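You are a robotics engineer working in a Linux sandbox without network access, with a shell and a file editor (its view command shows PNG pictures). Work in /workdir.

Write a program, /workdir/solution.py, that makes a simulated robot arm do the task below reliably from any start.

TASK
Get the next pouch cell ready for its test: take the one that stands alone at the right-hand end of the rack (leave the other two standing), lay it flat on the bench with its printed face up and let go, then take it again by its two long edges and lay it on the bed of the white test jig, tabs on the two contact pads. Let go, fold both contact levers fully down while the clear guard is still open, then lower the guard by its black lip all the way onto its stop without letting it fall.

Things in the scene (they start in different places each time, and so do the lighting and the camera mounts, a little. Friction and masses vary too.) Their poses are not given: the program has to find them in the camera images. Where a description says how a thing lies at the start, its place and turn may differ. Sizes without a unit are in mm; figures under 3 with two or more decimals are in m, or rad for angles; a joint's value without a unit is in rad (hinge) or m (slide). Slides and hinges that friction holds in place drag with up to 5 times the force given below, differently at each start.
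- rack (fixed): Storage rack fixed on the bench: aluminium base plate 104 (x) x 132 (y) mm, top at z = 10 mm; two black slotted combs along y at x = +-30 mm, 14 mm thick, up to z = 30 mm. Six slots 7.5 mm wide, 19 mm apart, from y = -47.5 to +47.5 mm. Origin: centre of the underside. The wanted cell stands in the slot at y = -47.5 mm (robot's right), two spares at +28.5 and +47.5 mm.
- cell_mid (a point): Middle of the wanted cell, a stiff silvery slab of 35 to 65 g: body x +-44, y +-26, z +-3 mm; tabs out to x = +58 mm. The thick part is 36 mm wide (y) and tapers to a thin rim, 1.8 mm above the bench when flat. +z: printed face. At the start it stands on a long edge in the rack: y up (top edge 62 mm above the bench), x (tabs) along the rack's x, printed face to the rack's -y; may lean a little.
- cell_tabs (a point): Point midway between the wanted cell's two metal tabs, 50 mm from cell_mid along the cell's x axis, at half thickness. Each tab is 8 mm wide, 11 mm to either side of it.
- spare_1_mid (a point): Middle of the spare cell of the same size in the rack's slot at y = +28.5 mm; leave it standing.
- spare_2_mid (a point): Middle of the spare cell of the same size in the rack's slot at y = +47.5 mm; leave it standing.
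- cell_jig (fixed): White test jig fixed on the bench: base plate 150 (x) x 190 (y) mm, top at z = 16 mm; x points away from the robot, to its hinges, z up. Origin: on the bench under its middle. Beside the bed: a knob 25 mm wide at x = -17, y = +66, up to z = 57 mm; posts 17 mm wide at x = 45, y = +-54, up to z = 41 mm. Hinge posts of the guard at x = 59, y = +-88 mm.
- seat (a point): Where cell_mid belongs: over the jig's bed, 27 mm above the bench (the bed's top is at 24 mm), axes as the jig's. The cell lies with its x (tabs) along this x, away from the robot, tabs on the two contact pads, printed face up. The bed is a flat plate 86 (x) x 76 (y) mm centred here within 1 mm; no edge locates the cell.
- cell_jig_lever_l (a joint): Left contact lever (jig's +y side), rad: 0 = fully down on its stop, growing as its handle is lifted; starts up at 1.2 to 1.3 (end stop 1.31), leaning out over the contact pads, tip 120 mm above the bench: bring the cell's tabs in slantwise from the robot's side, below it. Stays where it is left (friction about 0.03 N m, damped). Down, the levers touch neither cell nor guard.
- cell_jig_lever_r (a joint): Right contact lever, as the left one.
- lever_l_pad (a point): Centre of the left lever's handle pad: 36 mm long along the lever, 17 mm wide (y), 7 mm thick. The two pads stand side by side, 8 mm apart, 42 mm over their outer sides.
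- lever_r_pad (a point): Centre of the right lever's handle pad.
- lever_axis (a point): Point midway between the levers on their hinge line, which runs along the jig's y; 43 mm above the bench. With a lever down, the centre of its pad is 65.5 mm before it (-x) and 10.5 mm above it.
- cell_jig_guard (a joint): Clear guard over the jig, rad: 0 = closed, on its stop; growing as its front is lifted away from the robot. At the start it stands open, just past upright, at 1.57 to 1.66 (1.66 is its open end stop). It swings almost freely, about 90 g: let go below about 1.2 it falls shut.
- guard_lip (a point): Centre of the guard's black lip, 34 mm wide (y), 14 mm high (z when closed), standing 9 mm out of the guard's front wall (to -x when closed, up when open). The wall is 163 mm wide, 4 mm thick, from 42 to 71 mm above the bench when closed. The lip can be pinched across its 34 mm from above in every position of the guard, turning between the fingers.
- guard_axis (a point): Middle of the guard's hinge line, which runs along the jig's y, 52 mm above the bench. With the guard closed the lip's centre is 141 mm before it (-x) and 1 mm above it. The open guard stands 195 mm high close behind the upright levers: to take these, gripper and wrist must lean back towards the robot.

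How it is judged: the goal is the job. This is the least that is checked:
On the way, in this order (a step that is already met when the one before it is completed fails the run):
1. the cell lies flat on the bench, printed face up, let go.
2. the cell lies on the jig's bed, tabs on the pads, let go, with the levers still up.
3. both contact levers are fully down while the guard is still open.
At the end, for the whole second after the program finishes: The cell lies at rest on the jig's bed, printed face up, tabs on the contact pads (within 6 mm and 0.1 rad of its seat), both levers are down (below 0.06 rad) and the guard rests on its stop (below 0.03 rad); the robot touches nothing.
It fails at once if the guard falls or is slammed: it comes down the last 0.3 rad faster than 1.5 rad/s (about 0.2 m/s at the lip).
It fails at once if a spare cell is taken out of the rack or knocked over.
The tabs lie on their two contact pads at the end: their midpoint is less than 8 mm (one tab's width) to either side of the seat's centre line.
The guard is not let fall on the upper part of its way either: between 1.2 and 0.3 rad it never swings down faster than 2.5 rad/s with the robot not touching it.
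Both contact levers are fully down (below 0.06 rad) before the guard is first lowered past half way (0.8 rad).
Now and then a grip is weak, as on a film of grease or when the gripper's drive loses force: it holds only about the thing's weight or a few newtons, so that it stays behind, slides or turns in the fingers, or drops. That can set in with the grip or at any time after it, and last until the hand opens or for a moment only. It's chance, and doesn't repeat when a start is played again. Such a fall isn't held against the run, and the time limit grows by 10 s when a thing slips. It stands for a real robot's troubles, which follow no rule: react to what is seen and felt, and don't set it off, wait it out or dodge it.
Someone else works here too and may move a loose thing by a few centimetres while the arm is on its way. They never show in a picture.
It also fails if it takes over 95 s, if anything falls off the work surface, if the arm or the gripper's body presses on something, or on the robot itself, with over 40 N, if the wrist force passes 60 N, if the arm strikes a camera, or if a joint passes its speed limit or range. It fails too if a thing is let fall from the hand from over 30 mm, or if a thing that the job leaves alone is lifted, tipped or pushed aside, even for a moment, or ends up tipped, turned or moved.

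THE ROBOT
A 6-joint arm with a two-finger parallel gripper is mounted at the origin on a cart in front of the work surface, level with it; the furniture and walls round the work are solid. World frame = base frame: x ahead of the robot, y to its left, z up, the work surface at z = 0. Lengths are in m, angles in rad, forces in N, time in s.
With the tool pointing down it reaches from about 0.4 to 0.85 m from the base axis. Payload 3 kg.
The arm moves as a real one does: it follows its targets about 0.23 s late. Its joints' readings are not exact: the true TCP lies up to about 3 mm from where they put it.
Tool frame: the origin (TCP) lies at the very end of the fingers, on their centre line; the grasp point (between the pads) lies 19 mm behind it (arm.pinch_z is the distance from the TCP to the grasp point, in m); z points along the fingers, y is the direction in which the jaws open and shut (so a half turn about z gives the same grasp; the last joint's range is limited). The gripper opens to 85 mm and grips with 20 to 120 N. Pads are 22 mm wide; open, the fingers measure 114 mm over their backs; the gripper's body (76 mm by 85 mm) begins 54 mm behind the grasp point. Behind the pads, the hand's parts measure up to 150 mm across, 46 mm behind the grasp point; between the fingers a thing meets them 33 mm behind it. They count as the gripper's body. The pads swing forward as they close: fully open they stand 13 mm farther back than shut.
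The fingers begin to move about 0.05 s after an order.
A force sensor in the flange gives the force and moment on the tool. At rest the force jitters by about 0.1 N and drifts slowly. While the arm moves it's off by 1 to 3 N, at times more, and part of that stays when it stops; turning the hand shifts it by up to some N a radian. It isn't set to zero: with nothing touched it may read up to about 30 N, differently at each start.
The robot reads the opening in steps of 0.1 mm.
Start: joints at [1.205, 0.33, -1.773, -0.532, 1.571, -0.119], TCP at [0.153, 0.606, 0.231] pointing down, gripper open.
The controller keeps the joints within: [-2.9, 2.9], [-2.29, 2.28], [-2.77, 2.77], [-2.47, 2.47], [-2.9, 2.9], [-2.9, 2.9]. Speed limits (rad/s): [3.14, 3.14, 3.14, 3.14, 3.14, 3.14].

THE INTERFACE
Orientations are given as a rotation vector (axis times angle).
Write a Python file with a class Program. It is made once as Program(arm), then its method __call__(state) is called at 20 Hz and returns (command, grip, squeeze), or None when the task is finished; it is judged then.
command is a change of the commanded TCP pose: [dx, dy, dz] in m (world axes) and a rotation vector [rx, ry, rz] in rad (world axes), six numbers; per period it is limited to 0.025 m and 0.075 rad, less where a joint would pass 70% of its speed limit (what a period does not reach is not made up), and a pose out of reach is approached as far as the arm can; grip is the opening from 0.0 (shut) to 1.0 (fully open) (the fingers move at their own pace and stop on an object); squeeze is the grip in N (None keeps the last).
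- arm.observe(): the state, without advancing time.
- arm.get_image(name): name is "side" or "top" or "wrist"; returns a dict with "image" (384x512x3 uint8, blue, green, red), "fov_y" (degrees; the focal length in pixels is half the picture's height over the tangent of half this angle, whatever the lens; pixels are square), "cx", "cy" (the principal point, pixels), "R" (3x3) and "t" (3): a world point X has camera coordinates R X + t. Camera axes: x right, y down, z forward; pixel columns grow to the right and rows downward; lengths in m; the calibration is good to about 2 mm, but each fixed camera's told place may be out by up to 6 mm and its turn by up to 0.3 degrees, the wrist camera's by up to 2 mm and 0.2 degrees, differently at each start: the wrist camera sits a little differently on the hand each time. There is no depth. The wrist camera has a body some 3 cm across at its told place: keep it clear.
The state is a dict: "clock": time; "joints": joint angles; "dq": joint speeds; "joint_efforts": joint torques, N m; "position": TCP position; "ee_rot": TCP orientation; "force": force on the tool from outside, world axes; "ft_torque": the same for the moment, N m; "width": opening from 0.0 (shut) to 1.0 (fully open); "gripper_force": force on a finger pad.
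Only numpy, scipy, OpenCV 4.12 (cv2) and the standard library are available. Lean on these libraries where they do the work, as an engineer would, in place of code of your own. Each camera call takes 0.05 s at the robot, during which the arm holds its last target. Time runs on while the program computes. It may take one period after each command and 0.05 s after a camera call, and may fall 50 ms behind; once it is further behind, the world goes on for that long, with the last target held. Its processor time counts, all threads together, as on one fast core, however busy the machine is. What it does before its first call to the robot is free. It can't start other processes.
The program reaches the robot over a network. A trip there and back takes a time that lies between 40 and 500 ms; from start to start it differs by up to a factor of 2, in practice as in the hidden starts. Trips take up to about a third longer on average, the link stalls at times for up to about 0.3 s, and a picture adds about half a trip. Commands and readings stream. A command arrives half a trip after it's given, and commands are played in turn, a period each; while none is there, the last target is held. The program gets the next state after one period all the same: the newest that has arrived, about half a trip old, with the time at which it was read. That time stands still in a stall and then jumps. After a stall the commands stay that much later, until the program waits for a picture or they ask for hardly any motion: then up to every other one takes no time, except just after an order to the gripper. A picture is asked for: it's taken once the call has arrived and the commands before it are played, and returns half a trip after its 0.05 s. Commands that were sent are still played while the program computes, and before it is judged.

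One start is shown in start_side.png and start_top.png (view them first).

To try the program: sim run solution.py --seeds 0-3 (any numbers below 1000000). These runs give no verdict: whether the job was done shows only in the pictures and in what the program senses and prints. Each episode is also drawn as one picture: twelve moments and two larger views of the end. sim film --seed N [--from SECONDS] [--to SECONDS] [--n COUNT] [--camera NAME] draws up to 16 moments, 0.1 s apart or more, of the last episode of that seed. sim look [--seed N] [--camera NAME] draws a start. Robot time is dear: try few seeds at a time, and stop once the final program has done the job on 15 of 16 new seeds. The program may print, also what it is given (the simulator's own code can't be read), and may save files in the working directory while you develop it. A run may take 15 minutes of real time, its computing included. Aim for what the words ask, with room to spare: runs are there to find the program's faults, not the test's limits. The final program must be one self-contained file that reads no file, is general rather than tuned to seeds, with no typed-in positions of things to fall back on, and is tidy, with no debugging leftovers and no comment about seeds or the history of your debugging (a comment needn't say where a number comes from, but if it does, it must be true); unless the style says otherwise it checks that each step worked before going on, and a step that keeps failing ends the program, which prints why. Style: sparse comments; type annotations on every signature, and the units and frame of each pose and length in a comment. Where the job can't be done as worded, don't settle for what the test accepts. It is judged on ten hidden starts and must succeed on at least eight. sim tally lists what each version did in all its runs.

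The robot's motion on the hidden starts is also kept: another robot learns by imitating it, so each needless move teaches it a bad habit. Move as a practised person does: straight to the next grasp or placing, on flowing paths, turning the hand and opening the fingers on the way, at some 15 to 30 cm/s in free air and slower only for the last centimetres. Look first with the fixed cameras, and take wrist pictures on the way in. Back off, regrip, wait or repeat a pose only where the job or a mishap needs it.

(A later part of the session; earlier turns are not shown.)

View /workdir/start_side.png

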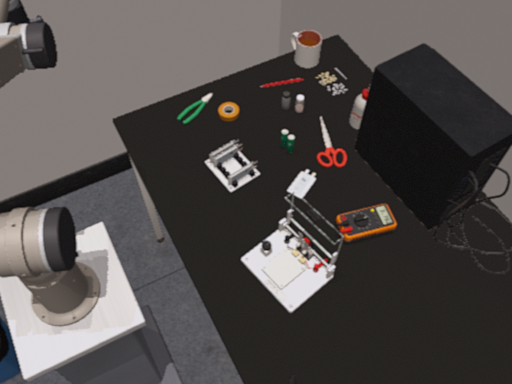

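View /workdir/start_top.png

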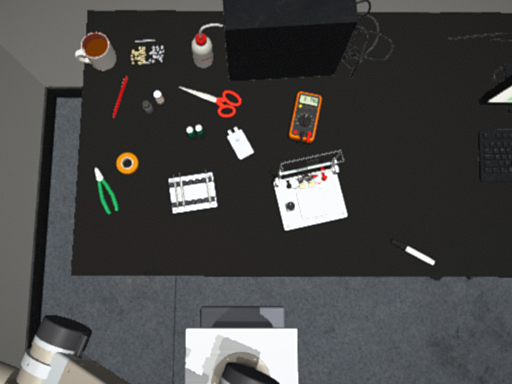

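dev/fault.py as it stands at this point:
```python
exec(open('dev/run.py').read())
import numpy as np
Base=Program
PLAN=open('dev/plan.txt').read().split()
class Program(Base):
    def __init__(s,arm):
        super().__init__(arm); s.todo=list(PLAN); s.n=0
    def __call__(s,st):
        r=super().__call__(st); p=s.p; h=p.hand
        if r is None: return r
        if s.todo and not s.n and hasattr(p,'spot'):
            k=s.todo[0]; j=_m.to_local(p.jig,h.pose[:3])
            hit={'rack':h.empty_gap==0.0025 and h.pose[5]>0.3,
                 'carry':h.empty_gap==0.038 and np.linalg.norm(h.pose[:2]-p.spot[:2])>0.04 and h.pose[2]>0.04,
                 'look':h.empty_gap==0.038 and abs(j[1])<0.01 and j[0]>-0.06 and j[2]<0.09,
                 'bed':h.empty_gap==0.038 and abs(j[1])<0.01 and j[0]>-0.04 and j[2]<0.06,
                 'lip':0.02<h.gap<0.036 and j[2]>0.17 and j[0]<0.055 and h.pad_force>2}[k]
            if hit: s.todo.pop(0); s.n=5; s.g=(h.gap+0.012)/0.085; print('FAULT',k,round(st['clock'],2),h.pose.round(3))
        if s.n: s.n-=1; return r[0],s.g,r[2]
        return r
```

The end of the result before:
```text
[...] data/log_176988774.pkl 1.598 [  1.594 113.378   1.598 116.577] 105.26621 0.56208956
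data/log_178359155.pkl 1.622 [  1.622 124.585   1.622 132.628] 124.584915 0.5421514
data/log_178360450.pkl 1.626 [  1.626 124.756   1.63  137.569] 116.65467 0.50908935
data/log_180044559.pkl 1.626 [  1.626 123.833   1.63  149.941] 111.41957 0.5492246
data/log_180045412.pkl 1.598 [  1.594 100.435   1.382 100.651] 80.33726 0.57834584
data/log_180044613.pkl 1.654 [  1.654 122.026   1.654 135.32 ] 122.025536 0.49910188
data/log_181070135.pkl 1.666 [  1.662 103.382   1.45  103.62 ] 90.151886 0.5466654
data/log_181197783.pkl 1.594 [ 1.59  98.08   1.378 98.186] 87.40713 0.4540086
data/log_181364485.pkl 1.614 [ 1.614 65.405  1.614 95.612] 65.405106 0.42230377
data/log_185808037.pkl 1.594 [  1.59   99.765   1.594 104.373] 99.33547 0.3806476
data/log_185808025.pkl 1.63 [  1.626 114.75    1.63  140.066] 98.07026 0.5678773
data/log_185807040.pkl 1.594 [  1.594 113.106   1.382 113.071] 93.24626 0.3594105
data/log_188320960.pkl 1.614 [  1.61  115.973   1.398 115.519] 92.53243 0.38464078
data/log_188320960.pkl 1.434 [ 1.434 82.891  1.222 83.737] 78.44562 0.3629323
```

```bash
cd /workdir && echo "look lip" > dev/plan.txt; sim run dev/fault.py --seeds 17-18 2>&1 | tail -60
```

```text
seed 17: ran (46.72 s, 1.18 s of it while the program computed)
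  peaks (forces smoothed over 0.04 s; joint_speed as a share of its limit): {'wrist_N': 32.23, 'joint_speed': 0.51}
  printed:
    LOG data/log_190511188.pkl
    FAULT look 15.18 [ 0.495 -0.312  0.085  0.03   0.353 -0.002]
    16.6 s: the cell is not on its seat yet
    20.0 s: the grip was lost
    FAULT lip 36.8 [ 0.603 -0.311  0.19   0.011 -0.012 -0.   ]
    37.0 s: the lip slipped out
    45.4 s: done
seed 18: ran (42.18 s, 0.8 s of it while the program computed)
  peaks (forces smoothed over 0.04 s; joint_speed as a share of its limit): {'wrist_N': 25.07, 'joint_speed': 0.49}
  printed:
    LOG data/log_190512440.pkl
    FAULT look 15.55 [ 0.511 -0.274  0.084  0.196  0.353 -0.001]
    16.1 s: the grip was lost
    FAULT lip 33.27 [ 0.61  -0.259  0.192  0.189 -0.01  -0.   ]
    33.5 s: the lip slipped out
    40.8 s: done
seed 17 drawn, picture: /workdir/pics/film_39_17.png
seed 18 drawn, picture: /workdir/pics/film_39_18.png
2 run
```

View /workdir/pics/film_39_17.png

```bash
cd /workdir && python3 dev/lg.py 190511188; sed -n 436,900p solution.py
```

View /workdir/pics/a.png

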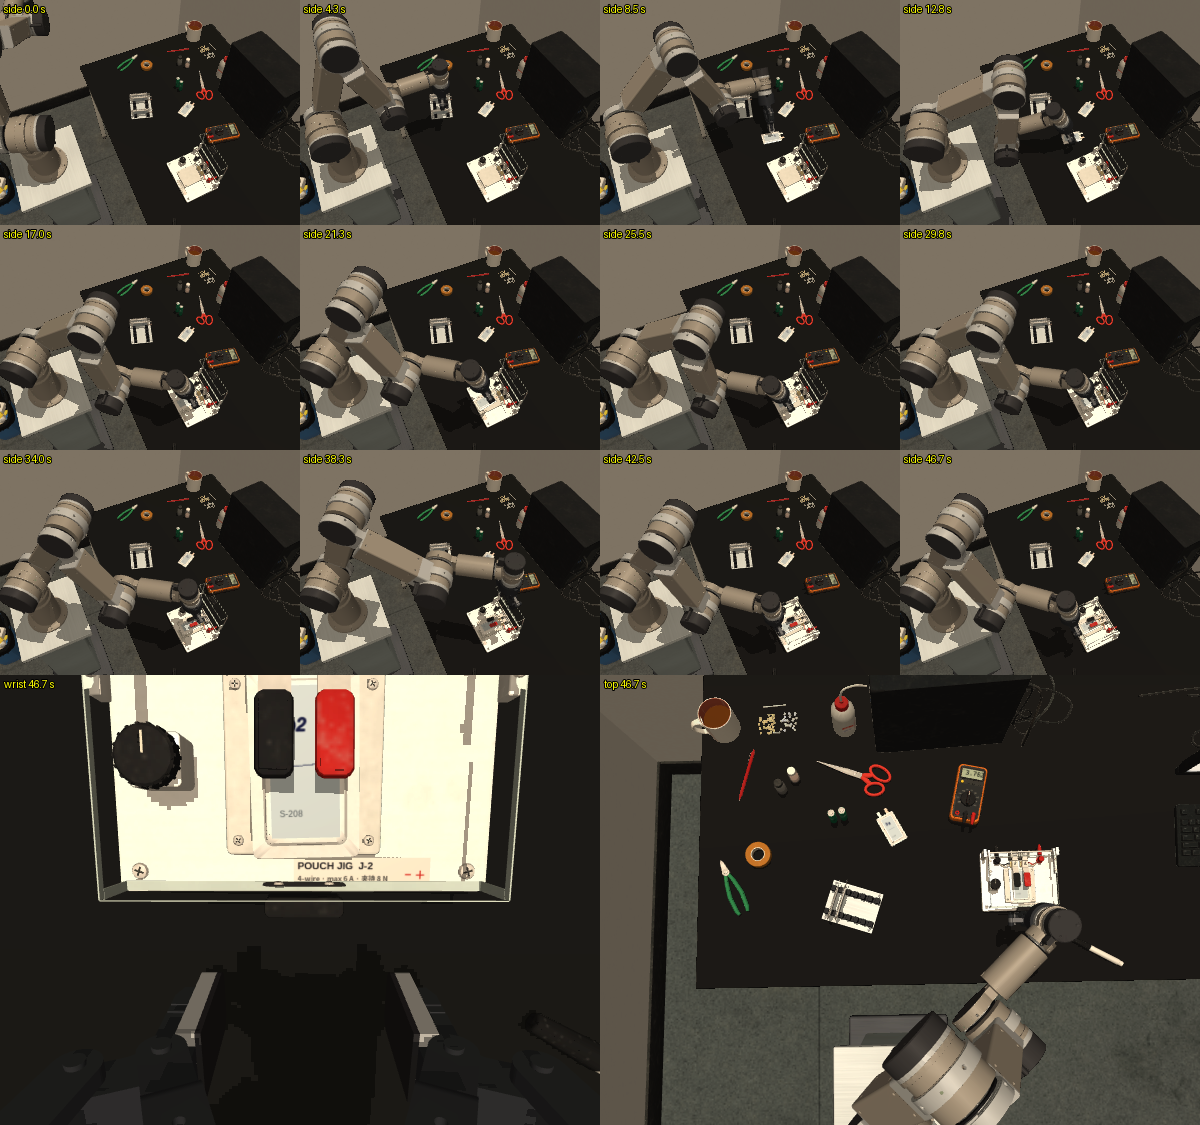

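```text
                            for y in (0.0125, -0.0125, 0.0))
    return max(np.percentile(left, 85), np.percentile(right, 85)) < 0.8 * np.median(between[:, 1])


@dataclass
class Stroke:
    """A piece of motion: `path` maps 0..1 to a hand goal. Strokes that overlap add up."""

    path: Callable[[float], Array]
    duration: float
    elapsed: float = 0.0

    def advance(self, time: float) -> Array:
        shares = np.clip(np.array([self.elapsed, self.elapsed + time]) / self.duration, 0.0, 1.0)
        before, after = shares ** 2 * (3 - 2 * shares)
        return self.path(after) - self.path(before)


class Hand:
    """Streams smooth motion to the arm and keeps its latest readings."""

    def __init__(self, state: dict[str, Any]) -> None:
        self.forces: deque[Array] = deque(maxlen=7)
        self.clock = -1.0
        self.sense(state)
        self.sent = np.r_[self.pose, FULL_GAP]  # hand goal last sent to the arm
        self.target = self.sent.copy()  # hand goal to send next
        self.goal = self.sent.copy()  # hand goal once all strokes have ended
        self.strokes: list[Stroke] = []
        self.squeeze = 20.0
        self.empty_gap = -1.0  # m; a narrower gap means that the thing held is lost

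    def sense(self, state: dict[str, Any]) -> None:
        self.fresh = state["clock"] > self.clock
        self.clock = state["clock"]
        self.pose = make_pose(state["position"], Rotation.from_rotvec(state["ee_rot"]) * TOOL_FLIP)
        self.gap = state["width"] * FULL_GAP
        self.pad_force = state["gripper_force"]
        self.force = np.array(state["force"])
        self.forces.append(self.force)

    def tick(self) -> Command:
        """The next command, slowed where the controller would cut it short."""
        if self.gap < self.empty_gap:
            raise Mishap("the grip was lost")
        time, joints = PERIOD, joint_angles(self.sent)
        for _ in range(6):
            step = sum((stroke.advance(time) for stroke in self.strokes), np.zeros(7))
            goal = reachable(self.target + step)
            change = np.r_[(goal - self.sent)[:3], (turn(goal) * turn(self.sent).inv()).as_rotvec()]
            excess = max(np.abs(joint_angles(goal) - joints).max() / (JOINT_SPEED * PERIOD),
                         np.linalg.norm(change[:3]) / 0.02, np.linalg.norm(change[3:]) / 0.065)
            if excess < 1.05:
                break
            time /= excess
        self.target, self.sent = self.target + step, goal
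        for stroke in self.strokes:
            stroke.elapsed += time
        self.strokes = [stroke for stroke in self.strokes if stroke.elapsed < stroke.duration]
        return change, float(np.clip(goal[GAP] / FULL_GAP, 0.0, 1.0)), self.squeeze

    def begin(self, path: Callable[[float], Array], duration: float, delay: float = 0.0) -> Stroke:
        self.strokes.append(Stroke(path, duration, -delay))
        self.goal = self.goal + path(1.0) - path(0.0)
        return self.strokes[-1]

    def nudge(self, change: Array) -> None:
        self.target, self.goal = self.target + change, self.goal + change

    def halt(self) -> None:
        self.strokes, self.goal = [], self.target.copy()

    def move(self, goal: Array, speed: float = 0.2, blend: float = 0.0) -> Steps:
        """Goes to a hand goal at a mean speed (m/s); the share `blend` overlaps the next move."""
        change = goal - self.goal
        duration = max(np.linalg.norm(change[:3]) / speed, np.linalg.norm(change[3:6]) / 0.8, 0.3)
        stroke = self.begin(partial(np.multiply, with_gap(change, 0.0)), duration)
        if abs(change[GAP]) > 1e-6:
            self.begin(partial(np.multiply, change[GAP] * WIDER), duration, FINGER_LEAD)
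        while stroke.elapsed < duration * (1 - blend):
            yield self.tick()

    def arrive(self, within: float) -> Steps:
        """Lets the lagging arm come `within` (m) of the goal."""
        for _ in range(30):
            if not self.strokes and np.linalg.norm(self.pose[:3] - self.goal[:3]) < within:
                return
            yield self.tick()

    def feel_down(self, depth: float, speed: float, force: float, lead: float = 0.0028) -> Steps:
        """Creeps down by up to `depth` (m); returns the TCP's height (m, world) at a touch.

        It slows from `speed` (m/s) while the target is more than `lead` (m) below the TCP.
        """
        unloaded = np.median(self.forces, axis=0)[Z]
        floor = self.goal[Z] - depth
        patience = 12
        while patience and self.pose[Z] > floor + 0.001:
            push = self.force[Z] - unloaded
            if push > force and (self.pad_force > 0.3 or push > 2 * force):
                self.halt()
                self.nudge((self.pose[Z] - self.target[Z]) * UP)
                return self.pose[Z]
            if self.fresh and self.goal[Z] > floor:
                lagging = self.pose[Z] - self.target[Z] > lead
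                self.nudge(-speed * PERIOD * (0.4 if lagging else 1.0) * UP)
            elif self.fresh:
                patience -= 1
            yield self.tick()
        return None

    def ease_off(self, goal: Array) -> Steps:
        """Rises from a touch to a goal just above it, by way of a higher one if the arm sticks."""
        yield from self.move(goal)
        for _ in range(12):
            if self.pad_force < 0.3:
                break
            yield self.tick()
        else:
            yield from self.move(goal + 0.006 * UP)
            yield from self.move(goal)
        yield from self.arrive(0.003)

    def open(self, gap: float) -> None:
        """Orders the fingers to `gap` (m)."""
        self.empty_gap = -1.0
        self.nudge((gap - self.goal[GAP]) * WIDER)

    def release(self, gap: float) -> Steps:
        """Opens to `gap` (m) and returns as soon as the fingers move."""
        held = self.gap
        self.open(gap)
        for _ in range(20):
            yield self.tick()
            if self.gap > held + 0.002:
                return

    def grasp(self, squeeze: float, least: float, most: float) -> Steps:
        """Closes on a thing that should read between `least` and `most` wide (m)."""
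        self.squeeze = squeeze
        self.open(0.0)
        wide = self.gap
        gaps: deque[float] = deque(maxlen=2)
        for _ in range(40):
            yield self.tick()
            if self.fresh and self.gap < wide - 0.002:
                gaps.append(self.gap)
            steady = len(gaps) == 2 and np.ptp(gaps) < 0.0005
            if self.gap < least or (steady and self.pad_force > 10):
                break
        if not least < self.gap < most:
            raise Mishap(f"the fingers closed to {1000 * self.gap:.0f} mm")
        self.empty_gap = least


class Program:
    rack: Array  # world pose
    jig: Array  # world pose
    spot: Array  # world pose of the place on the bench for the cell
    clutter: Array  # bench map of the things that are not the cell
    hand_in_camera: Array  # pose, wrist camera frame

    def __init__(self, arm: Any) -> None:
        self.arm = arm
        self.hand = Hand(arm.observe())
        self.camera_error = np.zeros(3)  # m, wrist camera frame
        self.level = 0.0  # m, height of the bench in the arm's readings
        self.pattern: Optional[Array] = None  # ink on the cell's printed face
        self.in_rack = True
        self.script = self.run()

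    def __call__(self, state: dict[str, Any]) -> Optional[Command]:
        self.hand.sense(state)
        try:
            return next(self.script, None)
        except Failure as failure:
            self.report(f"stopped: {failure}")
            return None

    def report(self, message: str) -> None:
        print(f"{self.hand.clock:.1f} s: {message}")

    def look(self) -> View:
        return View(self.arm.get_image("wrist"), self.camera_error)

    def run(self) -> Steps:
        self.survey()
        yield from self.seat_cell()
        yield from self.shut_jig()
        self.report("done")

    def back_off(self, mishap: Mishap, gap: float) -> Steps:
        """Stops, opens the fingers to `gap` (m) and rises clear."""
        self.report(str(mishap))
        self.hand.halt()
        yield from self.hand.release(gap)
        yield from self.hand.move(self.hand.goal + 0.035 * UP, 0.11, blend=0.35)

    def survey(self) -> None:
        top = View(self.arm.get_image("top"), np.zeros(3))
        shot = self.arm.get_image("wrist")
        self.camera_error = wrist_camera_error(View(shot, np.zeros(3)), self.hand.pose)
        self.hand_in_camera = relative(View(shot, self.camera_error).pose, self.hand.pose)
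        self.rack = find_plate(top, RACK_SHAPE, RACK, "rack")
        self.jig = find_plate(top, JIG_SHAPE, JIG, "jig")
        points = grid(MAP_X, MAP_Y, 0.0)
        value = top.sample(top.image.max(axis=2), points)
        things = value > np.median(value) + 45
        fixed = footprints(self.rack, self.jig, 0.005)
        loose = things & ~footprints(self.rack, self.jig, 0.03)
        self.clutter = cv2.dilate(loose.astype(np.float32), np.ones((5, 5), np.uint8)) + fixed
        self.spot = choose_spot(things | fixed, self.rack, self.jig)

    def seat_cell(self) -> Steps:
        hand, cell = self.hand, None
        for _ in range(TRIES):
            try:
                if cell is None:
                    cell = yield from self.fetch_from_rack() if self.in_rack else self.search()
                in_hand = yield from self.take_by_edges(cell)
                if abs(in_hand[YAW]) > np.pi / 2:
                    cell = yield from self.put_back(in_hand)
                    continue
                cell = yield from self.lay_on_bed(in_hand)
                miss = relative(self.seat(), cell)
                if np.linalg.norm(miss[:2]) < 0.0035 and abs(miss[YAW]) < 0.07:
                    return
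                self.report("the cell is not on its seat yet")
            except Mishap as mishap:
                cell = None
                if np.linalg.norm((to_local(self.rack, hand.pose[:3]) - SLOT_TOP)[:2]) > 0.05:
                    self.in_rack = False
                yield from self.back_off(mishap, max(hand.gap + 0.015, 0.03))
        raise Failure(f"the cell was not seated in {TRIES} tries")

    def seat(self, back: float = 0.0, above: float = 0.0) -> Array:
        """World pose of the cell `back` from and `above` its seat (m)."""
        return compose(self.jig, flat_pose(SEAT + [-back, 0.0, above], 0.0))

    def on_bench(self, pose: Array) -> Array:
        """World pose of the cell flat on the bench under `pose`."""
        return flat_pose([pose[X], pose[Y], self.level + CELL[Z] / 2], pose[YAW])

    def fetch_from_rack(self) -> Steps:
        """Lays the cell on the bench if it stands in its slot; returns its pose once it lies."""
        hand = self.hand
        yield from hand.move(hand_at(self.rack, SLOT_TOP + [0.015, 0.0, 0.06], 0.04), 0.22)
        yield from hand.arrive(0.035)
        view = self.look()
        rack, support = fit_edges(view, view.grey, self.rack, outline(RACK, "fnr"), (X, Y, YAW), 26)
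        if support < 0.4:
            raise Mishap("the wrist camera does not show the rack")
        self.rack = rack
        top = find_standing_cell(view, rack)
        if top is None:
            self.in_rack = False
            return (yield from self.search())
        top[Y] = (top[Y] + SLOT_TOP[Y]) / 2
        depth = 0.018  # m of the cell between the pads
        yield from hand.move(hand_at(rack, top + [0.0, 0.0, 0.02], 0.034), 0.15, blend=0.6)
        yield from hand.move(hand_at(rack, top - [0.0, 0.0, depth], 0.026), 0.08)
        yield from hand.arrive(0.004)
        yield from hand.grasp(25, 0.0025, 0.009)
        yield from hand.move(hand.goal + 0.038 * UP, 0.07, blend=0.25)
        yield from self.tip_onto_bench(CELL[Y] - depth)
        return (yield from self.look_down_at(self.on_bench(self.spot)))

    def tip_onto_bench(self, overhang: float) -> Steps:
        """Stands the tilted cell on its free edge and lowers it on the withdrawing finger.

        That edge lies `overhang` (m) beyond the fingertips.
        """
        hand, roll = self.hand, 0.85
        foot = np.array([0.0, -CELL[Y] / 2, 0.0])  # where the free edge lands, m, spot frame
        over = partial(hand_at, self.spot, gap=0.0, roll=roll, tip=(0.0, 0.0, -overhang))
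        yield from hand.move(over(foot + [0.0, 0.0, 0.055]), 0.17, blend=0.35)
        yield from hand.move(over(foot + [0.0, 0.0, 0.008]), 0.08, blend=0.1)
        yield from hand.feel_down(0.006, 0.015, 4.0, lead=np.inf)
        hand.open(0.007)
        self.in_rack = False
        gap = 0.034
        lower_tip = (0.0, gap / 2, 0.0)  # m, hand axes
        away = hand_at(self.spot, foot + [0.0, 0.062, 0.012], gap, roll=roll, tip=lower_tip)
        yield from hand.move(away, 0.035, blend=0.3)
        yield from hand.move(hand.goal + [0.0, 0.0, 0.03, 0.0, 0.0, -0.1, 0.005], 0.08, blend=0.7)

    def find_cell(self, view: View, near: Array, radius: float) -> Array:
        """World pose of the cell, which lies within `radius` (m) of the pose `near`."""
        if near[Z] < JIG[Z]:
            cell = find_on_bench(view, self.on_bench(near), radius, self.clutter)
        else:
            cell = find_by_print(view, self.pattern, near, min(radius, 0.02), 0.3)
        if cell is None:
            raise Mishap("the cell is not where it should lie")
        return cell

    def look_down_at(self, near: Array) -> Steps:
        """Goes above the world pose `near` and returns the cell's."""
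        above = hand_at(near, [-0.015, 0.0, 0.055], 0.07, CARRY_LEAN, tip=NEAR_CORNER)
        yield from self.hand.move(above)
        return self.find_cell(self.look(), near, 0.06)

    def search(self) -> Steps:
        """Looks for a lost cell round the hand, on the bench and on the jig; returns its pose."""
        hand = self.hand
        place = to_local(self.jig, hand.pose[:3])  # m, jig frame
        if abs(place[Y]) < 0.16:
            place[X] = min(place[X], -0.045)
        near = self.on_bench(flat_pose(to_world(self.jig, place), hand.goal[YAW]))
        yield from hand.move(hand_at(near, [0.0, 0.0, 0.15], 0.07, 0.3))
        yield from hand.arrive(0.01)
        view = self.look()
        cell = find_on_bench(view, near, 0.17, self.clutter)
        if cell is None and self.pattern is not None:
            cell = find_by_print(view, self.pattern, self.seat(0.03), 0.09, np.pi)
        if cell is None:
            raise Failure("the cell is lost, or does not lie where it can be taken")
        return cell

    def skirt_guard(self, goal: Array, blend: float = 0.0) -> Steps:
        """Goes to a hand goal, round the side of the open guard if that is in the way."""
        hand, front, side = self.hand, -0.035, 0.16  # m, jig frame
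        ends = to_local(self.jig, [hand.goal[:3], goal[:3]])
        inner, outer = ends[np.abs(ends[:, Y]).argsort()]
        if abs(inner[Y]) < side and outer[X] > 0.0:
            via = (hand.goal + goal) / 2
            via[:3] = to_world(self.jig, [front, outer[Y], max(inner[Z], 0.085)])
            yield from hand.move(via, 0.17, blend=0.42)
        yield from hand.move(goal, blend=blend)

    def take_by_edges(self, cell: Array) -> Steps:
        """Lifts the cell from where it lies; returns its pose in the hand frame."""
        hand = self.hand

        def around(height: float, gap: float = EDGE_GAP) -> Array:
            """Hand goal with the fingertips `height` (m) above the cell's underside."""
            frame = flat_pose(cell[:3], wrap(2 * cell[YAW]) / 2)
            point = [GRIP_X, 0.0, height - CELL[Z] / 2]
            return hand_at(frame, point, gap, CARRY_LEAN, tip=NEAR_CORNER)

        for _ in range(TRIES):
            if not fingers_fit(cell, self.rack, self.jig):
                raise Failure("there is no room for the fingers beside the cell")
            change = around(0.02) - hand.goal
            if np.linalg.norm(change[:2]) > 0.04 or abs(change[YAW]) > 0.4:
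                yield from self.skirt_guard(around(0.06), blend=0.4)
            yield from hand.move(around(0.02), 0.1)
            yield from hand.arrive(0.02)
            view = self.look()
            before, cell = cell, self.find_cell(view, cell, 0.06)
            moved = relative(before, cell)
            if np.linalg.norm(moved[:2]) < 0.006 and abs(moved[YAW]) < 0.1:
                break
        else:
            raise Mishap("the cell does not keep still")
        benched = cell[Z] < JIG[Z]
        if benched:
            pattern = view.sample(view.ink, to_world(cell, print_area(0.0)))
            if np.percentile(pattern, 98.5) < 0.1:
                raise Failure("the cell lies printed face down")
            self.pattern = pattern
        yield from hand.move(around(0.0025), 0.04, blend=0.1)
        touch = yield from hand.feel_down(0.008 if benched else 0.014, 0.0055, 3.0)
        if touch is not None:
            cell = cell + (touch - around(0.0)[Z]) * UP[:6]
        elif benched:
            raise Mishap("the bench was not felt")
        if benched:
            self.level = cell[Z] - CELL[Z] / 2
        grip = around(0.001, CELL[Y])
        yield from hand.ease_off(with_gap(grip, EDGE_GAP))
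        yield from hand.grasp(25, 0.038, 0.055)
        in_hand = relative(grip + (hand.pose[Z] - grip[Z]) * UP, cell)
        yield from hand.move(hand.goal + 0.06 * UP, 0.1, blend=0.45)
        return in_hand

    def lay_on_bed(self, in_hand: Array) -> Steps:
        """Lays the cell (at `in_hand`, hand frame) on its seat; returns the pose it is seen in."""
        hand = self.hand
        yield from self.skirt_guard(holding(in_hand, self.seat(0.055, 0.07)))
        yield from hand.arrive(0.025)
        view = self.look()
        jig = fit_jig(view, self.jig, FINGER_PIXELS + HELD_CELL_PIXELS, 28.0)
        self.jig = flat_pose([jig[X], jig[Y], self.level], jig[YAW])
        expected = compose(compose(view.pose, self.hand_in_camera), in_hand)
        seen = find_by_print(view, self.pattern, expected, 0.012, 0.1)
        if seen is None:
            self.report("the cell has shifted in the fingers")
            return (yield from self.put_back(in_hand))
        in_hand = compose(in_hand, flat_pose([relative(expected, seen)[X], 0.0, 0.0], 0.0))
        yield from hand.move(holding(in_hand, self.seat(0.004, 0.012)), 0.12, blend=0.4)
        yield from hand.move(holding(in_hand, self.seat(0.0, 0.003)), 0.03)
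        yield from hand.feel_down(0.005, 0.005, 2.5)
        yield from hand.release(EDGE_GAP)
        yield from hand.move(hand.goal + 0.025 * UP, 0.08, blend=0.3)
        return self.find_cell(self.look(), self.seat(), 0.02)

    def put_back(self, in_hand: Array) -> Steps:
        """Lays the cell on the bench, its tabs turned away from the robot; returns its pose."""
        hand, cell = self.hand, self.on_bench(self.spot)
        if abs(in_hand[YAW]) > np.pi / 2:
            cell[YAW] = np.copysign(1.4, -hand.goal[YAW])
        down = holding(in_hand, cell)
        yield from self.skirt_guard(down + 0.08 * UP, blend=0.3)
        yield from hand.move(down + 0.012 * UP, 0.05)
        yield from hand.feel_down(0.014, 0.01, 5.0)
        yield from hand.release(EDGE_GAP)
        yield from hand.move(hand.goal + 0.03 * UP, 0.1, blend=0.5)
        return (yield from self.look_down_at(flat_pose(cell[:3], down[YAW])))

    def shut_jig(self) -> Steps:
        hand, levers_down = self.hand, False
        above = partial(hand_at, self.jig, gap=0.05)
        for _ in range(TRIES):
            try:
                if not levers_down:
                    yield from self.fold_levers()
                yield from hand.move(above([-0.005, 0.0, 0.215], lean=0.15), blend=0.4)
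                yield from hand.move(above([0.025, 0.0, 0.225], lean=0.05), 0.1)
                view = self.look()
                jig = fit_jig(view, self.jig, FINGER_PIXELS, 10.0)
                angle = find_open_guard(view, jig)
                if angle is None:
                    raise Failure("the guard no longer stands open")
                levers_down = levers_down or levers_look_down(view, jig)
                if not levers_down:
                    raise Mishap("a lever is still up")
                yield from self.lower_guard(jig, angle)
                return
            except Mishap as mishap:
                yield from self.back_off(mishap, 0.05)
        raise Failure(f"the jig was not shut in {TRIES} tries")

    def fold_levers(self) -> Steps:
        """Hooks one fingertip behind each lever and pushes both round onto their stops."""
        hand = self.hand
        hook = partial(hand_at, self.jig, gap=0.018, tip=NEAR_CORNER)
        lean = hook([0.04, 0.0, 0.115], lean=0.7)[LEAN]

        def on_levers(angle: float, along: float, clear: float) -> Array:
            """Fingertips `along` the levers and `clear` of their backs (m) at a lever angle."""
            point = on_hinge(LEVER_AXIS, angle, along, LEVER_TOP + clear)
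            return hook(point, lean=np.interp(angle, [0.0, 1.2], [0.3, lean]))

        def sweep(share: float) -> Array:
            along, clear = 0.075 - 0.006 * share ** 2, 0.008 * (1 - share) ** 3  # m
            return on_levers(1.3 - 1.26 * share, along, clear)

        yield from hand.move(hook([0.0, 0.0, 0.142], lean=lean - 0.1), blend=0.4)
        yield from hand.move(on_levers(1.3, 0.094, 0.005), 0.11, blend=0.15)
        yield from hand.move(sweep(0.0), 0.045)
        yield from hand.arrive(0.005)
        stroke = hand.begin(sweep, 1.4)
        while stroke.elapsed < 0.9 * stroke.duration:
            yield hand.tick()
        touch = yield from hand.feel_down(0.008, 0.005, 5.0)
        if touch is None or abs(touch - on_levers(0.0, 0.069, 0.0)[Z]) > 0.003:
            raise Mishap("the levers were not felt on their stops")

    def lower_guard(self, jig_from_above: Array, angle: float) -> Steps:
        """Pinches the lip lightly, so that it can turn, and leads it down from `angle` (rad)."""
        hand, lip = self.hand, 0.034  # m

        def arc(share: float) -> Array:
            """The arm's error changes with height, so the jig's pose is blended on the way."""
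```

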